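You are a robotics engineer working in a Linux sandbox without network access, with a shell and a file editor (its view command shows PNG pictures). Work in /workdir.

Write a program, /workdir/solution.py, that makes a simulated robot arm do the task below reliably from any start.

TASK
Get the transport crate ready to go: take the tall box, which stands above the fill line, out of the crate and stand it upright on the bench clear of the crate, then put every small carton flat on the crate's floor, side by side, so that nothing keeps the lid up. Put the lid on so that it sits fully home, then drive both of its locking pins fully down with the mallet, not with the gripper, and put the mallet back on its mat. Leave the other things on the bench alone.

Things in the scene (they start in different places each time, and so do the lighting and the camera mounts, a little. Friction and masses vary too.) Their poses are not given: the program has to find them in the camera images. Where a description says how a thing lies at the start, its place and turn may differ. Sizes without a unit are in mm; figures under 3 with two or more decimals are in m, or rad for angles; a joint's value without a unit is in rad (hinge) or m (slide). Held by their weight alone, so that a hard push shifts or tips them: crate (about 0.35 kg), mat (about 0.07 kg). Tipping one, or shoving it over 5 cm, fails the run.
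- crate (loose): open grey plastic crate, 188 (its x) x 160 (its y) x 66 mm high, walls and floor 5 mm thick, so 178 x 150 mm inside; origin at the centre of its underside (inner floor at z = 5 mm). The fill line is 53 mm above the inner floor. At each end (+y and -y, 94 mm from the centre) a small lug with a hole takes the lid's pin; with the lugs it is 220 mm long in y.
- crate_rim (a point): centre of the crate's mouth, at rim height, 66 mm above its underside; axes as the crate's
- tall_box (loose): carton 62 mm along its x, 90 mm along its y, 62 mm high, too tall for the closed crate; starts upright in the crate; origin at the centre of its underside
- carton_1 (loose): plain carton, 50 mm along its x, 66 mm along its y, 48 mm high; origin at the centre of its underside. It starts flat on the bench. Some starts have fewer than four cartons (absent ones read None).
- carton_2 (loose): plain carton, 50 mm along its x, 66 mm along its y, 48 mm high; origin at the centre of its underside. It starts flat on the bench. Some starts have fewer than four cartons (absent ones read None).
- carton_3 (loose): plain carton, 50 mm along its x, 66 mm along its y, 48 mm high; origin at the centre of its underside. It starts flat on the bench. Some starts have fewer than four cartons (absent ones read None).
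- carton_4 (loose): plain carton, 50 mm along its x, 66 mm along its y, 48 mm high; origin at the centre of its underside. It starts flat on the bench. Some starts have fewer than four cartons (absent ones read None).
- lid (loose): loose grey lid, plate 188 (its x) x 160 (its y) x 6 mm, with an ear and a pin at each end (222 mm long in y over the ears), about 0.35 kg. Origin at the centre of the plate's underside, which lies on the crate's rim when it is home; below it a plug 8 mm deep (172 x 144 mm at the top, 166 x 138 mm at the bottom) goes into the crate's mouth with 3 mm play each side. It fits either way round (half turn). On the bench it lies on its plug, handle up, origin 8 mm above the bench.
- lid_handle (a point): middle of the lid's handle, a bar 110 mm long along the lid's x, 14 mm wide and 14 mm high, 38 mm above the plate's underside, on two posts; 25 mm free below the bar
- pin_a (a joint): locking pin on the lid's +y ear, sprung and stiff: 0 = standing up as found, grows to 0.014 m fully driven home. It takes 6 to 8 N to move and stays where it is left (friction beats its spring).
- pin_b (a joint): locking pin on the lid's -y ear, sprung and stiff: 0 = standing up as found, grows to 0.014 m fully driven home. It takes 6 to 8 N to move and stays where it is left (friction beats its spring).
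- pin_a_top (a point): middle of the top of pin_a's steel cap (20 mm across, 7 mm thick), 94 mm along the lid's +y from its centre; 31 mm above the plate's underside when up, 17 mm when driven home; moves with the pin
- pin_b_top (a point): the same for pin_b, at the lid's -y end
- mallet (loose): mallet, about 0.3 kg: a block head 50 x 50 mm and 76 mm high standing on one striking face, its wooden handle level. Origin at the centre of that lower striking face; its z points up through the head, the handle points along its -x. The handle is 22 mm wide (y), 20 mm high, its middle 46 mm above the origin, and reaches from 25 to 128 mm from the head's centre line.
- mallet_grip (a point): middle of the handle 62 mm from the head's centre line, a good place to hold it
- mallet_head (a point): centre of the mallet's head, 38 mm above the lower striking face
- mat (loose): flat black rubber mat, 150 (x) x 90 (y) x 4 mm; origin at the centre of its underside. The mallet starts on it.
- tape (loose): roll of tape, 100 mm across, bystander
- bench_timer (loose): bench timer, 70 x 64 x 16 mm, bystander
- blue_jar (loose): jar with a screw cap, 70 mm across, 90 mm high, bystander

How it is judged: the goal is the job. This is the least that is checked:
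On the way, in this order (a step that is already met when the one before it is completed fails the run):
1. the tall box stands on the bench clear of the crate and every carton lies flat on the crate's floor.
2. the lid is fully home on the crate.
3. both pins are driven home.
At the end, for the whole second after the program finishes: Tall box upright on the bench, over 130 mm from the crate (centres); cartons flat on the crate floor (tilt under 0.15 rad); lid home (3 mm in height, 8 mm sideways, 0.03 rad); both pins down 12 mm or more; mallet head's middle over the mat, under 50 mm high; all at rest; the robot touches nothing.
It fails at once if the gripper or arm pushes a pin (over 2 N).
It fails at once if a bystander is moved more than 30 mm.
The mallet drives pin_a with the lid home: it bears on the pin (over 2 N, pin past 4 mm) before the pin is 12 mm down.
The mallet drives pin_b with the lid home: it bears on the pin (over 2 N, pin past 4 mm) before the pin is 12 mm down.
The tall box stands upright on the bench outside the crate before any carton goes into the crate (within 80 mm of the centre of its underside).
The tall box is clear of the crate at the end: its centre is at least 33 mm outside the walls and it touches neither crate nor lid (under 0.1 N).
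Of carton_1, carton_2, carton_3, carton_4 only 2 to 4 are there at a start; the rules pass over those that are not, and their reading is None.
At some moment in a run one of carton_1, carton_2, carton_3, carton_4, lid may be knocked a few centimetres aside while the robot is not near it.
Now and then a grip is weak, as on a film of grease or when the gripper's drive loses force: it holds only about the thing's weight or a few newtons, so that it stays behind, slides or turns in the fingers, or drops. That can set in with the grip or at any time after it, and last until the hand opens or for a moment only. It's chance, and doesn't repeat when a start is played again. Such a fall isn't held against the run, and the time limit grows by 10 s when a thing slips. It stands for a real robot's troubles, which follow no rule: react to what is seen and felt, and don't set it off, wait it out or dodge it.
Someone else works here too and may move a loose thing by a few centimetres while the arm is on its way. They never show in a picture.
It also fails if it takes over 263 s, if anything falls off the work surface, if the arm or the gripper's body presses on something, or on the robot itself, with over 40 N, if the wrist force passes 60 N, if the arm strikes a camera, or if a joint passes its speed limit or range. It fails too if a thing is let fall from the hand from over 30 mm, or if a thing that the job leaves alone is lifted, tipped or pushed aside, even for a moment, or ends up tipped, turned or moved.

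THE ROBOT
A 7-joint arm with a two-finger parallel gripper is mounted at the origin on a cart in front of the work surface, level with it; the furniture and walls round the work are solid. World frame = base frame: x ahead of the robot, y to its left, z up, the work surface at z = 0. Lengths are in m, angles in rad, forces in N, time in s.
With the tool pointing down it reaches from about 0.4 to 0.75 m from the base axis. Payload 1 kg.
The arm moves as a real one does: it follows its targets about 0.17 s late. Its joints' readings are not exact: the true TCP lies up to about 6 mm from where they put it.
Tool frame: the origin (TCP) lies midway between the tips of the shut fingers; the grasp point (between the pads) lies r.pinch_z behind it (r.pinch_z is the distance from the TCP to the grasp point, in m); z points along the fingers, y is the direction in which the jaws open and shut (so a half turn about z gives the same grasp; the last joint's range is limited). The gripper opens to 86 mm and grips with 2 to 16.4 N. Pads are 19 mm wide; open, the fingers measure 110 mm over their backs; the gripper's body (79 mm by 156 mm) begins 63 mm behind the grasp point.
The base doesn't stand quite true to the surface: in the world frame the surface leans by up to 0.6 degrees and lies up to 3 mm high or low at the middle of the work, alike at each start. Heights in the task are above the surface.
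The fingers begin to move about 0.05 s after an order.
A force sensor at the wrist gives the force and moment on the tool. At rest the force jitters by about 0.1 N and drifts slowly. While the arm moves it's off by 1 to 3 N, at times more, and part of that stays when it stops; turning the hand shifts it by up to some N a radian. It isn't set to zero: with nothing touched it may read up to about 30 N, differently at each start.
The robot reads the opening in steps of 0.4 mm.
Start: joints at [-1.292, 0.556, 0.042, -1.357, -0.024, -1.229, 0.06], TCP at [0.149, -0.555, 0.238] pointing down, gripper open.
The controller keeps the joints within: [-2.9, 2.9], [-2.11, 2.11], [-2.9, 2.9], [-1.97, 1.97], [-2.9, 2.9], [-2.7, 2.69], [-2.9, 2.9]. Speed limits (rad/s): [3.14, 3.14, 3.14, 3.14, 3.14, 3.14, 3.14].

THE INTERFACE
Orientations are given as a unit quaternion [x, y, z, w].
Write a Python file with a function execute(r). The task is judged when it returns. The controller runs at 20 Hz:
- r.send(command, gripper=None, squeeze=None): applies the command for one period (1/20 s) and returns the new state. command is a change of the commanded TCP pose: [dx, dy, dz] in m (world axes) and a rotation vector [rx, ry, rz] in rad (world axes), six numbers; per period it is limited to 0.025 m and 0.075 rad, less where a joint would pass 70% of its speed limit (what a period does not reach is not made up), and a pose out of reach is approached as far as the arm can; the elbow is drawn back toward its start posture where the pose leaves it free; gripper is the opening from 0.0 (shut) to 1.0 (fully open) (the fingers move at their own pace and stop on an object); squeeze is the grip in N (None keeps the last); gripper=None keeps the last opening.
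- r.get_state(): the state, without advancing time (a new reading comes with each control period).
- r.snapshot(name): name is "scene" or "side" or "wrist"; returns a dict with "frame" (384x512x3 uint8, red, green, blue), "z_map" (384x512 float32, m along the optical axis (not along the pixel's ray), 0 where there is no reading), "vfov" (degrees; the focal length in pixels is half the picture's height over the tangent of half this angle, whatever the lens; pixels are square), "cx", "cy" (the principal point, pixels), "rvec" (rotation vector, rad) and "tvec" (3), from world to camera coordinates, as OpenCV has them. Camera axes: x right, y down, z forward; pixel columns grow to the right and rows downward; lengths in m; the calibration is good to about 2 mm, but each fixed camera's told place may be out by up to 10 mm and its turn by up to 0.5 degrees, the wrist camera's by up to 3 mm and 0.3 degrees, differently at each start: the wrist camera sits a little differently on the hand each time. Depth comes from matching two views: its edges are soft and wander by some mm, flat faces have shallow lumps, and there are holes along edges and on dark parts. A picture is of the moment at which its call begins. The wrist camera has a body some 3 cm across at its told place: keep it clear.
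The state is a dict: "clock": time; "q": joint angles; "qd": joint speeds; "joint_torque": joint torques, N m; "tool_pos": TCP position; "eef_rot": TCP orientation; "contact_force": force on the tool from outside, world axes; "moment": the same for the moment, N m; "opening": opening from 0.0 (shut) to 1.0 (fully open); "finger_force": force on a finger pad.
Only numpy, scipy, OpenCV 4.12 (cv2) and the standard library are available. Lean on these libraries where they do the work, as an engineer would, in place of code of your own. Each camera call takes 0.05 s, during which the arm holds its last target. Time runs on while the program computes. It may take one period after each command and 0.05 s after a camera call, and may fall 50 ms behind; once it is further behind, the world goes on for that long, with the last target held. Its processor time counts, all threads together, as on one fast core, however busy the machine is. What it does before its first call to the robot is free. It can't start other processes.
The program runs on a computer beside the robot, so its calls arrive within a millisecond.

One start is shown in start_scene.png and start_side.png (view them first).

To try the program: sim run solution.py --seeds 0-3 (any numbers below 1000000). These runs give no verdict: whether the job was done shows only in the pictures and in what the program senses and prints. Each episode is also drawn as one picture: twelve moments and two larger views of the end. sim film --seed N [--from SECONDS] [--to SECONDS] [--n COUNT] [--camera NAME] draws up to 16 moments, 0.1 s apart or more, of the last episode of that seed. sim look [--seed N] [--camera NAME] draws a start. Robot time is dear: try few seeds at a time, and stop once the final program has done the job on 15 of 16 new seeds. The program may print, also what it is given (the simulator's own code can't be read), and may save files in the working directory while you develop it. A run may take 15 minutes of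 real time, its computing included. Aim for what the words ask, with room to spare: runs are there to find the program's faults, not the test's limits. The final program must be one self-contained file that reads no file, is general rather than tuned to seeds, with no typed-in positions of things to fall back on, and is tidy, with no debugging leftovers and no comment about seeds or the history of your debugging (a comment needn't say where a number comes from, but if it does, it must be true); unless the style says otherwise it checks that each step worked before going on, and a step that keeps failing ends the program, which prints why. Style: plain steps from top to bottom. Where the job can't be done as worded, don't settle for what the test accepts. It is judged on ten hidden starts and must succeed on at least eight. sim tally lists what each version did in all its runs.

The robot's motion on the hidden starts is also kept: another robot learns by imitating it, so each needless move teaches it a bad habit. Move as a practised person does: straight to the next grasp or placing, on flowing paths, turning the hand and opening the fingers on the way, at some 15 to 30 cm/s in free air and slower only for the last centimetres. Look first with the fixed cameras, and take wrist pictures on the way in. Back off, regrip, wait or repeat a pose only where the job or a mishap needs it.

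View /workdir/start_scene.png

View /workdir/start_side.png

```bash
cd /workdir; ls -la; sim --help; nproc; python3 -c "import numpy, scipy, cv2; print(numpy.__version__, scipy.__version__, cv2.__version__)"; python3 -c "import matplotlib"
```

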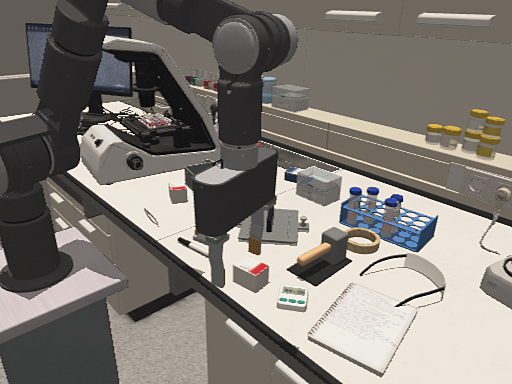

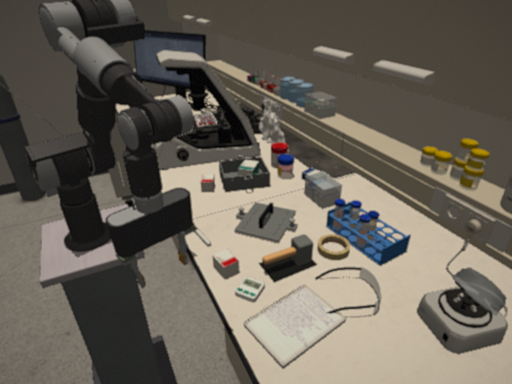

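```text
total 584
drwxr-xr-x  3 agent agent   4096 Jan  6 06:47 .
drwxr-xr-x 23 root  root    4096 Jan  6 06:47 ..
drwxr-xr-x  2 agent agent   4096 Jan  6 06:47 pics
-rw-r--r--  1 agent agent 296033 Jan  1  1970 start_scene.png
-rw-r--r--  1 agent agent 283017 Jan  1  1970 start_side.png
usage: sim [-h] {run,look,film,tally} ...

positional arguments:
  {run,look,film,tally}

options:
  -h, --help            show this help message and exit
4
2.3.5 1.16.1 4.12.0
Traceback (most recent call last):
  File "<string>", line 1, in <module>
    import matplotlib
ModuleNotFoundError: No module named 'matplotlib'
```

```bash
cd /workdir; ls pics; sim run --help; sim look --help; sim film --help; sim tally --help; python3 -m pip list 2>/dev/null
```

```text
usage: sim run [-h] [--seeds SEEDS] [--film] program

positional arguments:
  program

options:
  -h, --help     show this help message and exit
  --seeds SEEDS
  --film
usage: sim look [-h] [--seed SEED] [--camera CAMERA]

options:
  -h, --help       show this help message and exit
  --seed SEED
  --camera CAMERA
usage: sim film [-h] [--seed SEED] [--from START] [--to STOP] [--n N]
                [--camera CAMERA]

options:
  -h, --help       show this help message and exit
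  --seed SEED
  --from START
  --to STOP
  --n N
  --camera CAMERA
usage: sim tally [-h] [program]

positional arguments:
  program

options:
  -h, --help  show this help message and exit
```

```bash
cd /workdir; mkdir -p d; cat > cap.py <<'E'
import numpy as np, pickle, time, os
def execute(r):
    out={}
    s=r.get_state(); print({k:(np.round(v,4).tolist()) for k,v in s.items()}, r.pinch_z, dir(r))
    for n in ("scene","side","wrist"):
        out[n]=r.snapshot(n)
        print(n,{k:v for k,v in out[n].items() if k not in("frame","z_map")})
    out['state']=s
    k=len(os.listdir('/workdir/d'))
    pickle.dump(out,open('/workdir/d/start_%d_%d.pkl'%(int(time.time()),k),'wb'))
E
time sim run cap.py --seeds 0-3; ls d pics
```

```text
seed 0: ran (1.45 s)
  peaks (forces smoothed over 0.04 s; joint_speed as a share of its limit): {'wrist_N': 0.16, 'joint_speed': 0.0}
  printed:
    {'clock': 0.0, 'q': [-1.2925, 0.5559, 0.0435, -1.3655, -0.0216, -1.2293, 0.0603], 'qd': [-0.0064, -0.0013, -0.0046, 0.0, -0.0018, 0.0007, 0.0004], 'joint_torque': [-0.0728, -39.9194, -1.6409, 9.0276, -0.6329, -0.0893, 0.0631], 'tool_pos': [0.1489, -0.5517, 0.2355], 'eef_rot': [0.7935, -0.6085, -0.0028, -0.0035], 'contact_force': [6.2495, 12.0601, -20.2038], 'moment': [0.4009, -0.0204, 0.1104], 'finger_force': 0.0, 'opening': 0.9989} 0.0115 ['Unreachable', '__class__', '__delattr__', '__dict__', '__dir__', '__doc__', '__eq__', '__format__', '__ge__', '__getattribute__', '__getstate__', '__gt__', '__hash__', '__init__', '__init_subclass__', '__le__', '__lt__', '__module__', '__ne__', '__new__', '__reduce__', '__reduce_ex__', '__repr__', '__setattr__', '__sizeof__', '__str__', '__subclasshook__', '__weakref__', 'get_state', 'pinch_z', 'send', 'snapshot']
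    scene {'vfov': 49.84439436692595, 'cx': 255.9064120139201, 'cy': 190.60590452442594, 'rvec': array([ 1.89281429, -0.76967115,  0.43527849]), 'tvec': array([-0.48869115,  0.20133668,  0.98503562])}
    side {'vfov': 56.08147042715794, 'cx': 251.17981917873328, 'cy': 192.93803472304606, 'rvec': array([ 2.05231979, -0.51071588,  0.2527429 ]), 'tvec': array([-0.54860394,  0.14371279,  1.23127226])}
    wrist {'vfov': 65.91525848597577, 'cx': 259.6960395350379, 'cy': 191.04707356028007, 'rvec': array([-0.40443618,  3.04979139,  0.43108566]), 'tvec': array([-0.00243564,  0.51382758,  0.54220879])}
seed 1: ran (1.45 s)
  peaks (forces smoothed over 0.04 s; joint_speed as a share of its limit): {'wrist_N': 0.16, 'joint_speed': 0.0}
  printed:
    {'clock': 0.0, 'q': [-1.2925, 0.5559, 0.0435, -1.3655, -0.0216, -1.2293, 0.0603], 'qd': [-0.0061, -0.0007, -0.0013, 0.0015, -0.0015, -0.0006, 0.0009], 'joint_torque': [-0.0636, -39.851, -1.608, 9.1091, -0.5719, -0.063, 0.062], 'tool_pos': [0.1489, -0.5517, 0.2355], 'eef_rot': [0.7935, -0.6085, -0.0028, -0.0035], 'contact_force': [1.8094, -11.4626, -5.2089], 'moment': [0.0274, -0.0176, 0.0357], 'finger_force': 0.0, 'opening': 0.9989} 0.0115 ['Unreachable', '__class__', '__delattr__', '__dict__', '__dir__', '__doc__', '__eq__', '__format__', '__ge__', '__getattribute__', '__getstate__', '__gt__', '__hash__', '__init__', '__init_subclass__', '__le__', '__lt__', '__module__', '__ne__', '__new__', '__reduce__', '__reduce_ex__', '__repr__', '__setattr__', '__sizeof__', '__str__', '__subclasshook__', '__weakref__', 'get_state', 'pinch_z', 'send', 'snapshot']
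    scene {'vfov': 49.84439436692595, 'cx': 255.9064120139201, 'cy': 190.60590452442594, 'rvec': array([ 1.90355287, -0.74664808,  0.4599388 ]), 'tvec': array([-0.50044829,  0.19935632,  0.95713955])}
    side {'vfov': 56.08147042715794, 'cx': 251.17981917873328, 'cy': 192.93803472304606, 'rvec': array([ 2.09211391, -0.49778025,  0.25271913]), 'tvec': array([-0.56016641,  0.11672062,  1.24009987])}
    wrist {'vfov': 65.91525848597577, 'cx': 259.6960395350379, 'cy': 191.04707356028007, 'rvec': array([-0.40443618,  3.04979139,  0.43108566]), 'tvec': array([-0.00243252,  0.51382858,  0.54220616])}
seed 2: ran (1.45 s)
  peaks (forces smoothed over 0.04 s; joint_speed as a share of its limit): {'wrist_N': 0.16, 'joint_speed': 0.0}
  printed:
    {'clock': 0.0, 'q': [-1.2925, 0.5559, 0.0435, -1.3655, -0.0217, -1.2292, 0.0603], 'qd': [-0.0036, 0.0, -0.0021, -0.0012, -0.0018, -0.0015, 0.0004], 'joint_torque': [-0.0741, -39.9138, -1.7103, 9.0269, -0.6141, -0.0847, -0.0109], 'tool_pos': [0.1489, -0.5517, 0.2355], 'eef_rot': [0.7935, -0.6085, -0.0028, -0.0035], 'contact_force': [-0.4668, -4.3964, -17.3291], 'moment': [0.0835, -0.2617, 0.0631], 'finger_force': 0.0, 'opening': 0.9989} 0.0115 ['Unreachable', '__class__', '__delattr__', '__dict__', '__dir__', '__doc__', '__eq__', '__format__', '__ge__', '__getattribute__', '__getstate__', '__gt__', '__hash__', '__init__', '__init_subclass__', '__le__', '__lt__', '__module__', '__ne__', '__new__', '__reduce__', '__reduce_ex__', '__repr__', '__setattr__', '__sizeof__', '__str__', '__subclasshook__', '__weakref__', 'get_state', 'pinch_z', 'send', 'snapshot']
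    scene {'vfov': 49.84439436692595, 'cx': 255.9064120139201, 'cy': 190.60590452442594, 'rvec': array([ 1.91289884, -0.74215469,  0.46070924]), 'tvec': array([-0.49398539,  0.18248266,  0.98715212])}
    side {'vfov': 56.08147042715794, 'cx': 251.17981917873328, 'cy': 192.93803472304606, 'rvec': array([ 2.04914912, -0.48661418,  0.25413822]), 'tvec': array([-0.55937475,  0.16872675,  1.23462547])}
    wrist {'vfov': 65.91525848597577, 'cx': 259.6960395350379, 'cy': 191.04707356028007, 'rvec': array([-0.40443618,  3.04979139,  0.43108566]), 'tvec': array([-0.00242674,  0.51383173,  0.54220259])}
seed 3: ran (1.45 s)
  peaks (forces smoothed over 0.04 s; joint_speed as a share of its limit): {'wrist_N': 0.16, 'joint_speed': 0.0}
  printed:
    {'clock': 0.0, 'q': [-1.2925, 0.5559, 0.0435, -1.3655, -0.0216, -1.2293, 0.0603], 'qd': [-0.0045, 0.0004, -0.0035, -0.0008, -0.0026, -0.003, 0.0002], 'joint_torque': [-0.0046, -39.8846, -1.6745, 8.9644, -0.6159, -0.045, 0.0763], 'tool_pos': [0.1489, -0.5517, 0.2355], 'eef_rot': [0.7935, -0.6085, -0.0028, -0.0035], 'contact_force': [5.6819, -0.0345, 0.5079], 'moment': [-0.0063, -0.076, 0.042], 'finger_force': 0.0, 'opening': 0.9989} 0.0115 ['Unreachable', '__class__', '__delattr__', '__dict__', '__dir__', '__doc__', '__eq__', '__format__', '__ge__', '__getattribute__', '__getstate__', '__gt__', '__hash__', '__init__', '__init_subclass__', '__le__', '__lt__', '__module__', '__ne__', '__new__', '__reduce__', '__reduce_ex__', '__repr__', '__setattr__', '__sizeof__', '__str__', '__subclasshook__', '__weakref__', 'get_state', 'pinch_z', 'send', 'snapshot']
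    scene {'vfov': 49.84439436692595, 'cx': 255.9064120139201, 'cy': 190.60590452442594, 'rvec': array([ 1.92513355, -0.70061698,  0.46936643]), 'tvec': array([-0.48662913,  0.18160017,  0.98002415])}
    side {'vfov': 56.08147042715794, 'cx': 251.17981917873328, 'cy': 192.93803472304606, 'rvec': array([ 2.08037938, -0.45873493,  0.29129827]), 'tvec': array([-0.5630389 ,  0.11211922,  1.23705129])}
    wrist {'vfov': 65.91525848597577, 'cx': 259.6960395350379, 'cy': 191.04707356028007, 'rvec': array([-0.40443618,  3.04979139,  0.43108566]), 'tvec': array([-0.00243296,  0.51382963,  0.54220769])}
4 run
d:
start_1799218077_0.pkl
start_1799218077_1.pkl
start_1799218077_2.pkl
start_1799218077_3.pkl

pics:

real	0m5.953s
user	0m0.022s
sys	0m0.004s
```

```bash
cd /workdir; ls; cat > v.py <<'E'
import numpy as np, pickle, glob, cv2
from scipy.spatial.transform import Rotation as Rot
def cloud(s):
    z=s['z_map'];h,w=z.shape;f=h/2/np.tan(np.radians(s['vfov'])/2)
    u,v=np.meshgrid(np.arange(w),np.arange(h))
    P=np.stack([(u-s['cx'])/f*z,(v-s['cy'])/f*z,z],-1)
    R=Rot.from_rotvec(s['rvec']).as_matrix()
    return (P-s['tvec'])@R, z>0
def campos(s):
    R=Rot.from_rotvec(s['rvec']).as_matrix(); return -R.T@s['tvec'],R
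def top(ss,res=0.002,x0=0.2,x1=1.0,y0=-0.6,y1=0.6,zmax=0.15,k=2):
    H=int((x1-x0)/res);W=int((y1-y0)/res)
    im=np.zeros((H,W,3),np.uint8);hm=np.zeros((H,W,3),np.uint8)
    Ps=[];Cs=[]
    for s in ss:
        P,m=cloud(s);m&=(P[...,2]<zmax)&(P[...,2]>-0.03);Ps.append(P[m]);Cs.append(s['frame'][m][:,::-1])
    P=np.concatenate(Ps);C=np.concatenate(Cs);o=np.argsort(P[:,2]);P=P[o];C=C[o]
    col=cv2.applyColorMap(np.clip((P[:,2]+0.01)/0.11*255,0,255).astype(np.uint8)[:,None],cv2.COLORMAP_TURBO)[:,0]
    for a in range(k):
      for b in range(k):
        i=((x1-P[:,0])/res).astype(int)+a;j=((y1-P[:,1])/res).astype(int)+b
        m=(i>=0)&(i<H)&(j>=0)&(j<W)
        im[i[m],j[m]]=C[m];hm[i[m],j[m]]=col[m]
    for x in np.arange(x0,x1,0.1):
        cv2.putText(hm,'%.1f'%x,(0,int((x1-x)/res)),0,0.4,(255,255,255))
    for y in np.arange(y0,y1,0.1):
        cv2.putText(hm,'%.1f'%y,(int((y1-y)/res),10),0,0.4,(255,255,255))
    return im,hm
if __name__=='__main__':
  rows=[];r2=[]
  for f in sorted(glob.glob('d/start*')):
    d=pickle.load(open(f,'rb'))
    for n in('scene','side','wrist'):print(n,campos(d[n])[0])
    s=d['state'];Rt=Rot.from_quat(s['eef_rot']).as_matrix();p,R=campos(d['wrist'])
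    print(Rt.T@(p-s['tool_pos']),'\n',Rt.T@R.T)
    rows.append(np.hstack([d[n]['frame'][...,::-1] for n in('scene','side','wrist')]))
    r2.append(np.hstack(top([d['scene'],d['side']])))
  cv2.imwrite('a.png',np.vstack(rows));cv2.imwrite('b.png',np.vstack(r2))
E
python3 v.py
```

View /workdir/a.png

View /workdir/b.png

```text
cap.py
d
pics
start_scene.png
start_side.png
scene [-0.16652716 -0.9201752   0.5964731 ]
side [ 0.05871323 -1.13642783  0.75164084]
wrist [ 0.16469347 -0.62248091  0.37869455]
[ 0.07124729  0.00284866 -0.1438651 ] 
 [[ 1.07542144e-03 -9.63245393e-01 -2.68620841e-01]
 [ 9.99999335e-01  9.23997211e-04  6.90135072e-04]
 [-4.16564522e-04 -2.68621404e-01  9.63245746e-01]]
scene [-0.15356048 -0.91607513  0.58611695]
side [ 0.07690025 -1.13320109  0.75841904]
wrist [ 0.16469352 -0.62247941  0.37869338]
[ 0.07124693  0.00284489 -0.14387026] 
 [[ 1.04866340e-03 -9.63247159e-01 -2.68614614e-01]
 [ 9.99999372e-01  9.03918534e-04  6.62532005e-04]
 [-3.95376343e-04 -2.68615140e-01  9.63247502e-01]]
scene [-0.17739365 -0.93273294  0.59188812]
side [ 0.08307487 -1.13576945  0.75418512]
wrist [ 0.16469963 -0.62247987  0.37868908]
[ 0.07123979  0.00285877 -0.14385791] 
 [[ 1.01805550e-03 -9.63238203e-01 -2.68646846e-01]
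 [ 9.99999408e-01  8.77581734e-04  6.42980354e-04]
 [-3.83583676e-04 -2.68647341e-01  9.63238526e-01]]
scene [-0.17145906 -0.93563378  0.58723239]
side [ 0.05914435 -1.13766415  0.73476068]
wrist [ 0.16469044 -0.62248     0.37869618]
[ 0.07124927  0.00284513 -0.1438587 ] 
 [[ 1.08189541e-03 -9.63250922e-01 -2.68600990e-01]
 [ 9.99999334e-01  9.33968532e-04  6.78510664e-04]
 [-4.02711151e-04 -2.68601545e-01  9.63251290e-01]]
```

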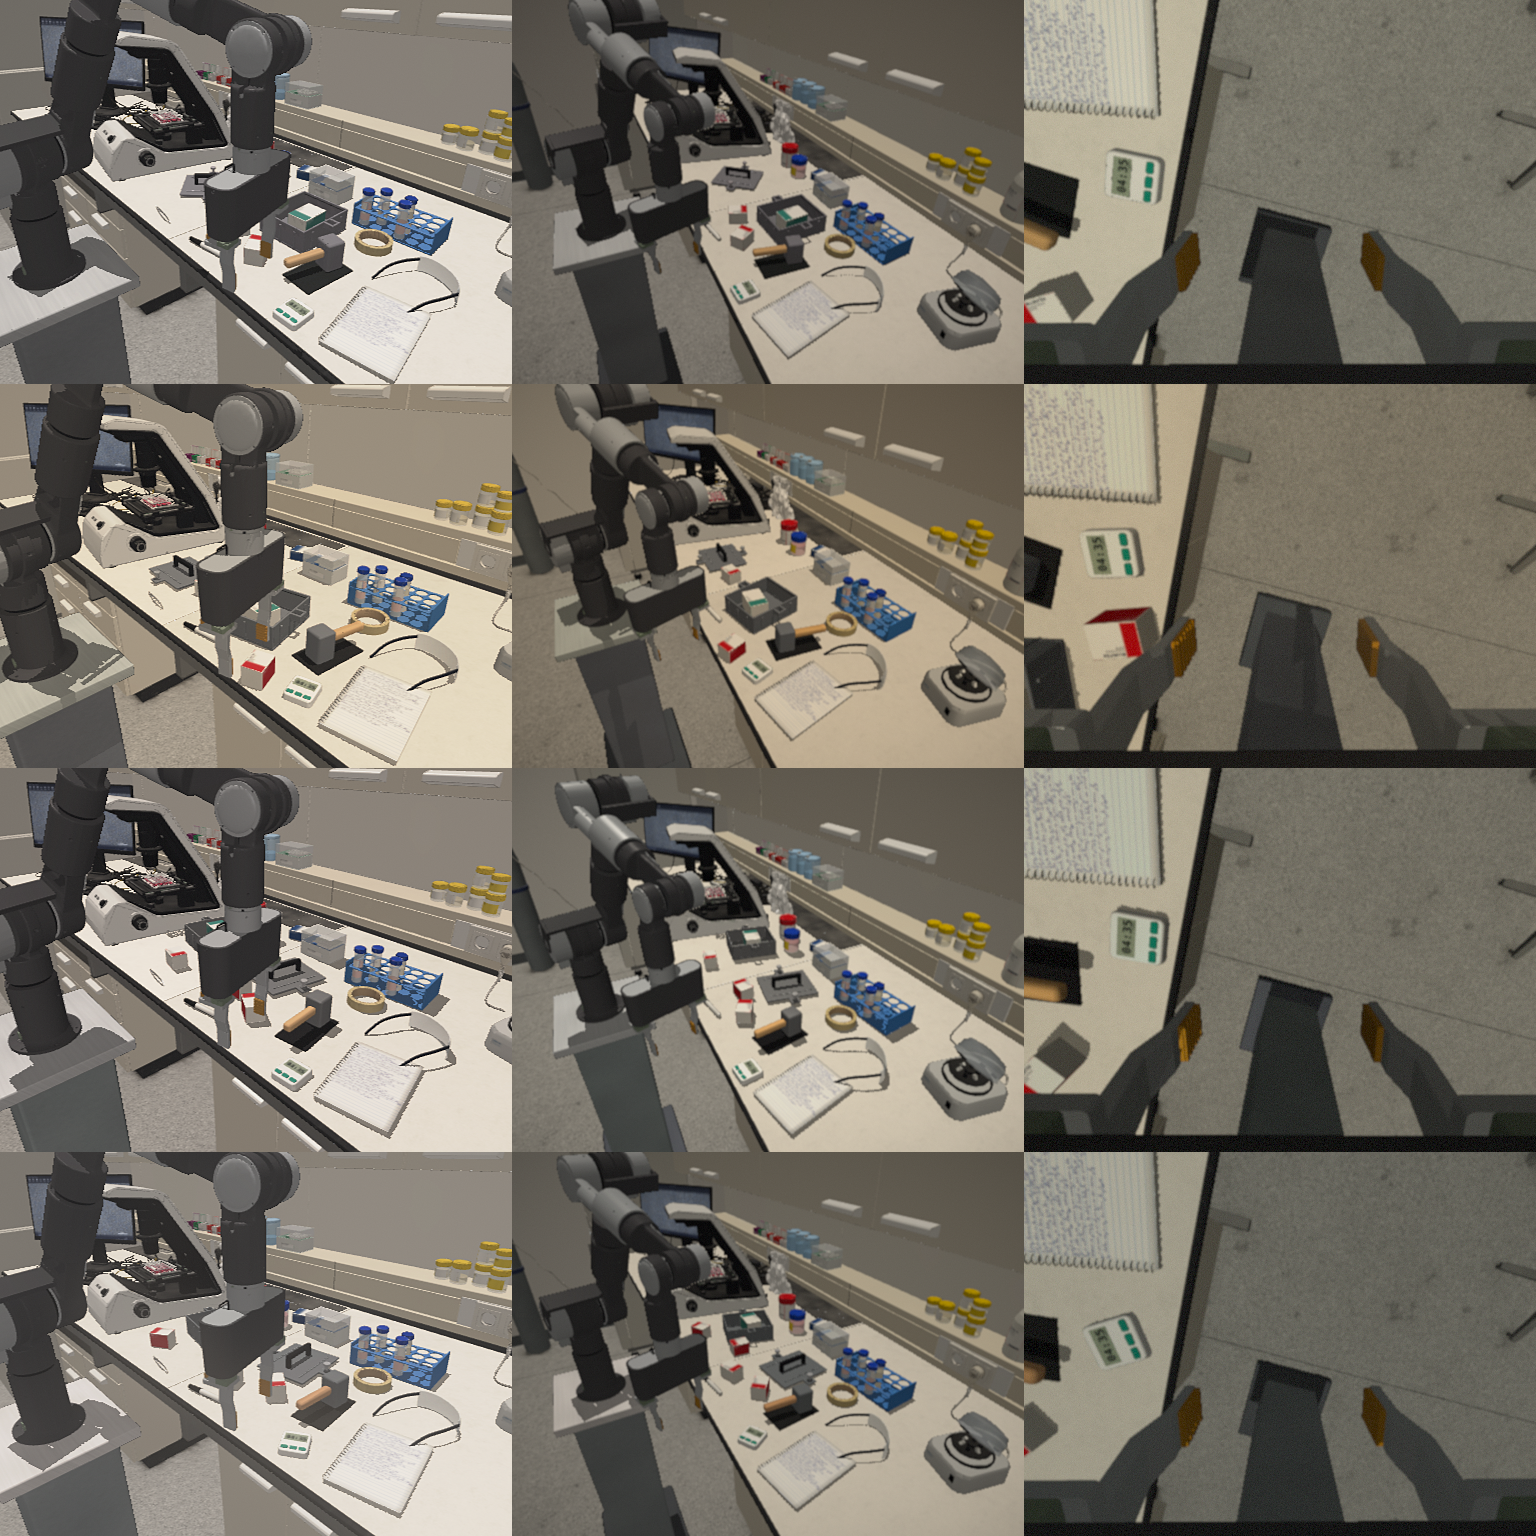

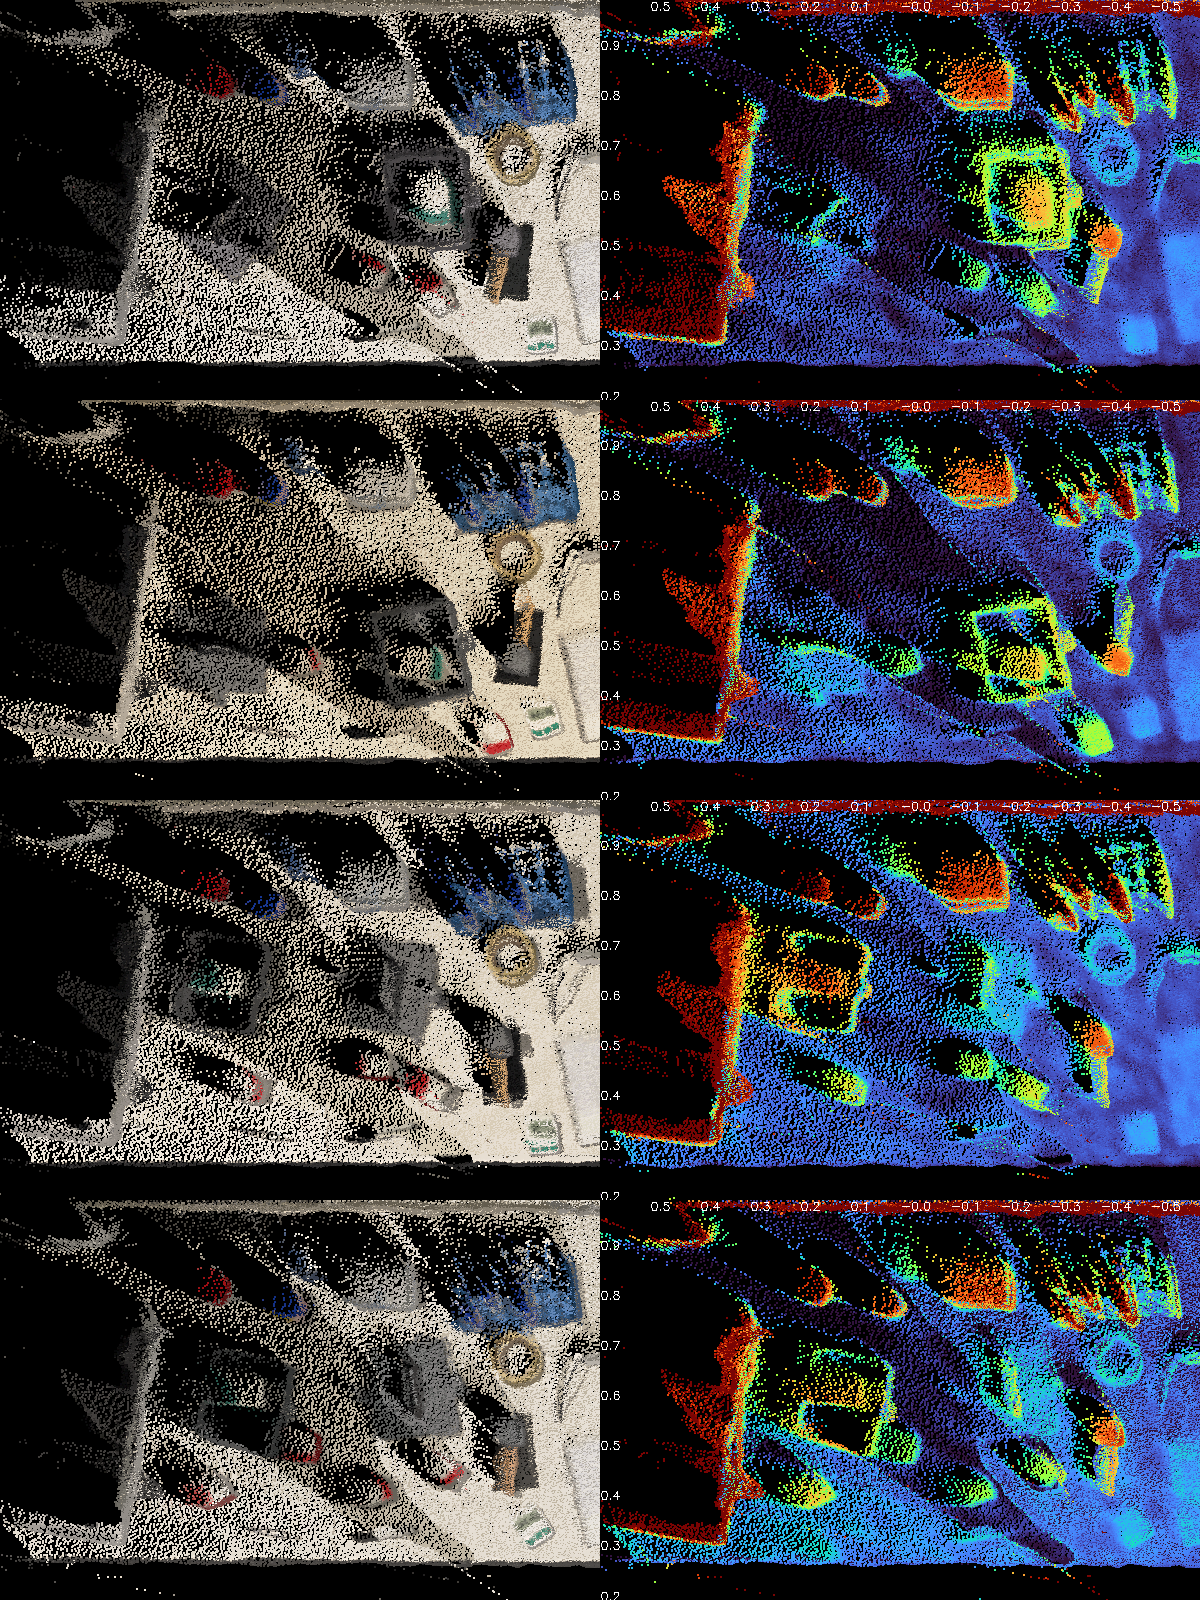

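```bash
cd /workdir; cat > t.py <<'E'
from v import *
d=pickle.load(open(sorted(glob.glob('d/start*'))[0],'rb'))
P,m=cloud(d['side']);P=P[m]
P2,m=cloud(d['scene']);P=np.vstack([P,P2[m]])
np.set_printoptions(linewidth=250)
ys=np.arange(0.6,0.2,-0.025)
print('     ',(ys*1000).astype(int))
for x in np.arange(0.95,0.25,-0.04):
    print('%.2f'%x,np.array([int(1000*np.max(P[(abs(P[:,0]-x)<0.02)&(abs(P[:,1]-y)<0.0125),2],initial=0)) for y in ys]))
# fingers
s=d['state'];Rt=Rot.from_quat(s['eef_rot']).as_matrix()
P,m=cloud(d['wrist']);Q=((P-s['tool_pos'])@Rt)[m]
Q=Q[Q[:,2]<0.03]
for z in np.arange(0.005,-0.09,-0.005):
    for sg in(1,-1):
        q=Q[(abs(Q[:,2]-z)<0.0025)&(Q[:,1]*sg>0)]
        if len(q):print('%.3f'%z,sg,len(q),np.round(np.percentile(q[:,0],[2,98])*1000),np.round(np.percentile(q[:,1],[2,98])*1000),end=' | ')
    print()
z=d['wrist']['z_map'];print(z[z>0].min())
cv2.imwrite('a.png',cv2.resize(np.hstack([d['wrist']['frame'][...,::-1],cv2.applyColorMap(np.clip(z/0.6*255,0,255).astype(np.uint8),cv2.COLORMAP_TURBO)]),None,fx=1.5,fy=1.5))
E
python3 t.py
```

View /workdir/a.png

```text
      [600 575 549 524 499 474 449 424 399 374 349 324 299 274 249 224]
0.95 [193 207 178 190 189 183 181 181 178 122  50  31   0  25 185 147]
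0.91 [ 25  14 151 159 103 171 173 179 147 135  32  35   0   0   0   0]
0.87 [208 124   0   0  44  51 171  29   0   4   0   5   0   0   0  79]
0.83 [155 147 177   0   0 154   0 183  45  49  51   7  14   1   4  83]
0.79 [217 435 196 189 206 236 442   0   0   0   0 119 109  56   0   0]
0.75 [621 616 618 521 653 654 655 657 659 660 654 638 651 656 654 576]
0.71 [647 648 649 651 652 642 644 619 617 656 662 663 664 666 668 669]
0.67 [245 377 237 238 265 250 336 226 226 350 333 323 222  13  16  28]
0.63 [436 431 198 267 420 419 393 408 400 394 390 366  77  16  23  29]
0.59 [532 441 439 445 445 448 448 446 445 444 437 408  74  16   5  17]
0.55 [152 539 448 452 451 452 452 452 451 450 445 181 183  12  15  30]
0.51 [463 556 464 544 462 540 461 461 457 455 451 153 167 194 197  21]
0.47 [  0 459 459 560 466 468 469 467 540 547 455 148  84   1   2   5]
0.43 [141 146 520 456 457 467 467 469 470 469 457 125 553 548   5   5]
0.39 [142 148 152 152 152 535 151 545 552 464 556 126 560   8 556   6]
0.35 [108 126 136 457 138 140 144 145 145 148 137   0   1   2 564   6]
0.31 [  0   8  54  87  90 458 109 114 115 119 114   5   8   2   4   3]
0.27 [  0 383 253   5 276   0   0   0   0 245 248   6 265   4   2 506]
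0.005 1 28 [-25.   7.] [46. 73.] | 0.005 -1 23 [-65.   7.] [-124.  -44.] | 
0.000 1 31 [-37.   9.] [45. 84.] | 0.000 -1 42 [-59.   8.] [-72. -43.] | 
-0.005 1 85 [-31.  10.] [44. 62.] | -0.005 -1 85 [-44.  10.] [-70. -42.] | 
-0.010 1 171 [-33.  10.] [43. 65.] | -0.010 -1 161 [-35.  10.] [-66. -41.] | 
-0.015 1 208 [-15.  11.] [43. 60.] | -0.015 -1 193 [-16.  10.] [-64. -41.] | 
-0.020 1 223 [-23.  11.] [43. 78.] | -0.020 -1 216 [-16.  10.] [-54. -41.] | 
-0.025 1 307 [-20.  10.] [44. 58.] | -0.025 -1 339 [-13.  10.] [-61. -41.] | 
-0.030 1 409 [-14.  10.] [44. 56.] | -0.030 -1 367 [-19.  10.] [-61. -42.] | 
-0.035 1 329 [-13.  10.] [47. 59.] | -0.035 -1 355 [-14.  10.] [-57. -44.] | 
-0.040 1 389 [-13.  10.] [48. 65.] | -0.040 -1 468 [-14.  10.] [-58. -45.] | 
-0.045 1 467 [-9. 10.] [48. 60.] | -0.045 -1 486 [-13.  10.] [-62. -46.] | 
-0.050 1 480 [-9. 11.] [49. 58.] | -0.050 -1 507 [-10.  10.] [-55. -47.] | 
-0.055 1 406 [-12.  11.] [49. 59.] | -0.055 -1 434 [-12.  10.] [-56. -47.] | 
-0.060 1 501 [-11.  11.] [49. 58.] | -0.060 -1 478 [-12.  11.] [-56. -46.] | 
-0.065 1 524 [-8. 11.] [48. 56.] | -0.065 -1 562 [-9. 11.] [-54. -46.] | 
-0.070 1 533 [-5. 11.] [48. 58.] | -0.070 -1 576 [-4. 11.] [-55. -45.] | 
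-0.075 1 462 [-0. 15.] [45. 65.] | -0.075 -1 497 [-1. 16.] [-64. -43.] | 
-0.080 1 601 [ 5. 20.] [29. 65.] | -0.080 -1 591 [ 5. 19.] [-61. -39.] | 
-0.085 1 2028 [10. 20.] [44. 63.] | -0.085 -1 1838 [11. 20.] [-59. -41.] | 
0.05303614
```

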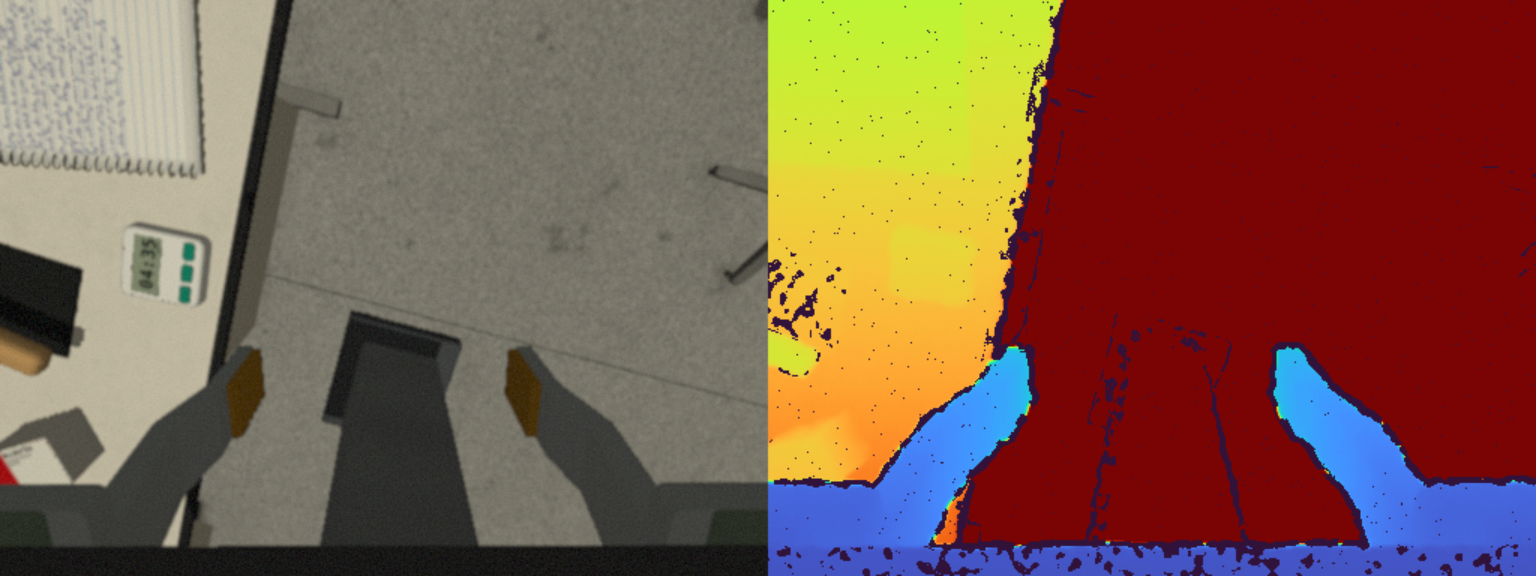

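```bash
cd /workdir; rm -f d/sv*; cat > cap2.py <<'E'
import numpy as np, pickle, time, os
from scipy.spatial.transform import Rotation as Rot
def execute(r):
    shots=[];log=[]
    s=r.get_state()
    C={'p':np.array(s['tool_pos']),'R':Rot.from_quat(s['eef_rot'])}
    def snap(n,tag):
        a=r.snapshot(n);a['state']=r.get_state();a['name']=n;a['tag']=tag;shots.append(a)
    def go(p,yaw,T,pics=0,g=None,tilt=0):
        p=np.array(p);R1=Rot.from_euler('z',yaw)*Rot.from_euler('x',np.pi)*Rot.from_euler('y',tilt)
        p0=C['p'];R0=C['R'];w=(R1*R0.inv()).as_rotvec();n=int(T*20)
        for i in range(1,n+1):
            u=i/n;u=u*u*(3-2*u)
            pn=p0+(p-p0)*u;Rn=Rot.from_rotvec(w*u)*R0
            s=r.send(np.r_[pn-C['p'],(Rn*C['R'].inv()).as_rotvec()],g);C['p']=pn;C['R']=Rn
            log.append((s,pn,Rn.as_quat()))
            if pics and i%pics==0:snap('wrist','mov')
        for i in range(10):
            s=r.send(np.zeros(6));log.append((s,pn,Rn.as_quat()))
        snap('wrist','still')
    snap('scene','start');snap('side','start')
    go([0.42,-0.32,0.22],-0.5,2,10)
    go([0.5,-0.15,0.22],0,1.3,10)
    go([0.5,0.12,0.22],0,1.6,10)
    snap('scene','mid');snap('side','mid')
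    go([0.55,0.12,0.13],-0.8,1.3)
    go([0.52,-0.2,0.13],1.0,2.5,15)
    go([0.45,-0.2,0.14],0,1.3,g=0.5,tilt=0.3)
    go([0.45,-0.35,0.14],-0.2,1.3,g=0.)
    pickle.dump((shots,log),open('/workdir/d/sv_%d.pkl'%(time.time()*1000),'wb'))
    print(s['tool_pos'],r.get_state()['tool_pos']-C['p'])
E
time sim run cap2.py --seeds 0; sim run cap2.py --seeds 3; ls d pics
```

```text
seed 0: ran (17.31 s, 0.06 s of it while the program computed)
  peaks (forces smoothed over 0.04 s; joint_speed as a share of its limit): {'wrist_N': 1.07, 'joint_speed': 0.42}
  printed:
    [ 0.14892904 -0.55165013  0.23546703] [ 0.00027967 -0.00404479  0.00127162]
seed 0 drawn, picture: /workdir/pics/film_5_0.png
1 run
seed 3: ran (17.31 s, 0.06 s of it while the program computed)
  peaks (forces smoothed over 0.04 s; joint_speed as a share of its limit): {'wrist_N': 1.07, 'joint_speed': 0.42}; upsets: ['carton_1 was moved 25 mm at 2.0 s']
  printed:
    [ 0.14893824 -0.55165442  0.23545754] [ 0.00028233 -0.0040615   0.00129831]
seed 3 drawn, picture: /workdir/pics/film_6_3.png
1 run
d:
start_1799218077_0.pkl
start_1799218077_1.pkl
start_1799218077_2.pkl
start_1799218077_3.pkl
sv_1799218204335.pkl
sv_1799218222345.pkl

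pics:
film_5_0.png
film_6_3.png

real	0m16.220s
user	0m0.021s
sys	0m0.004s
```

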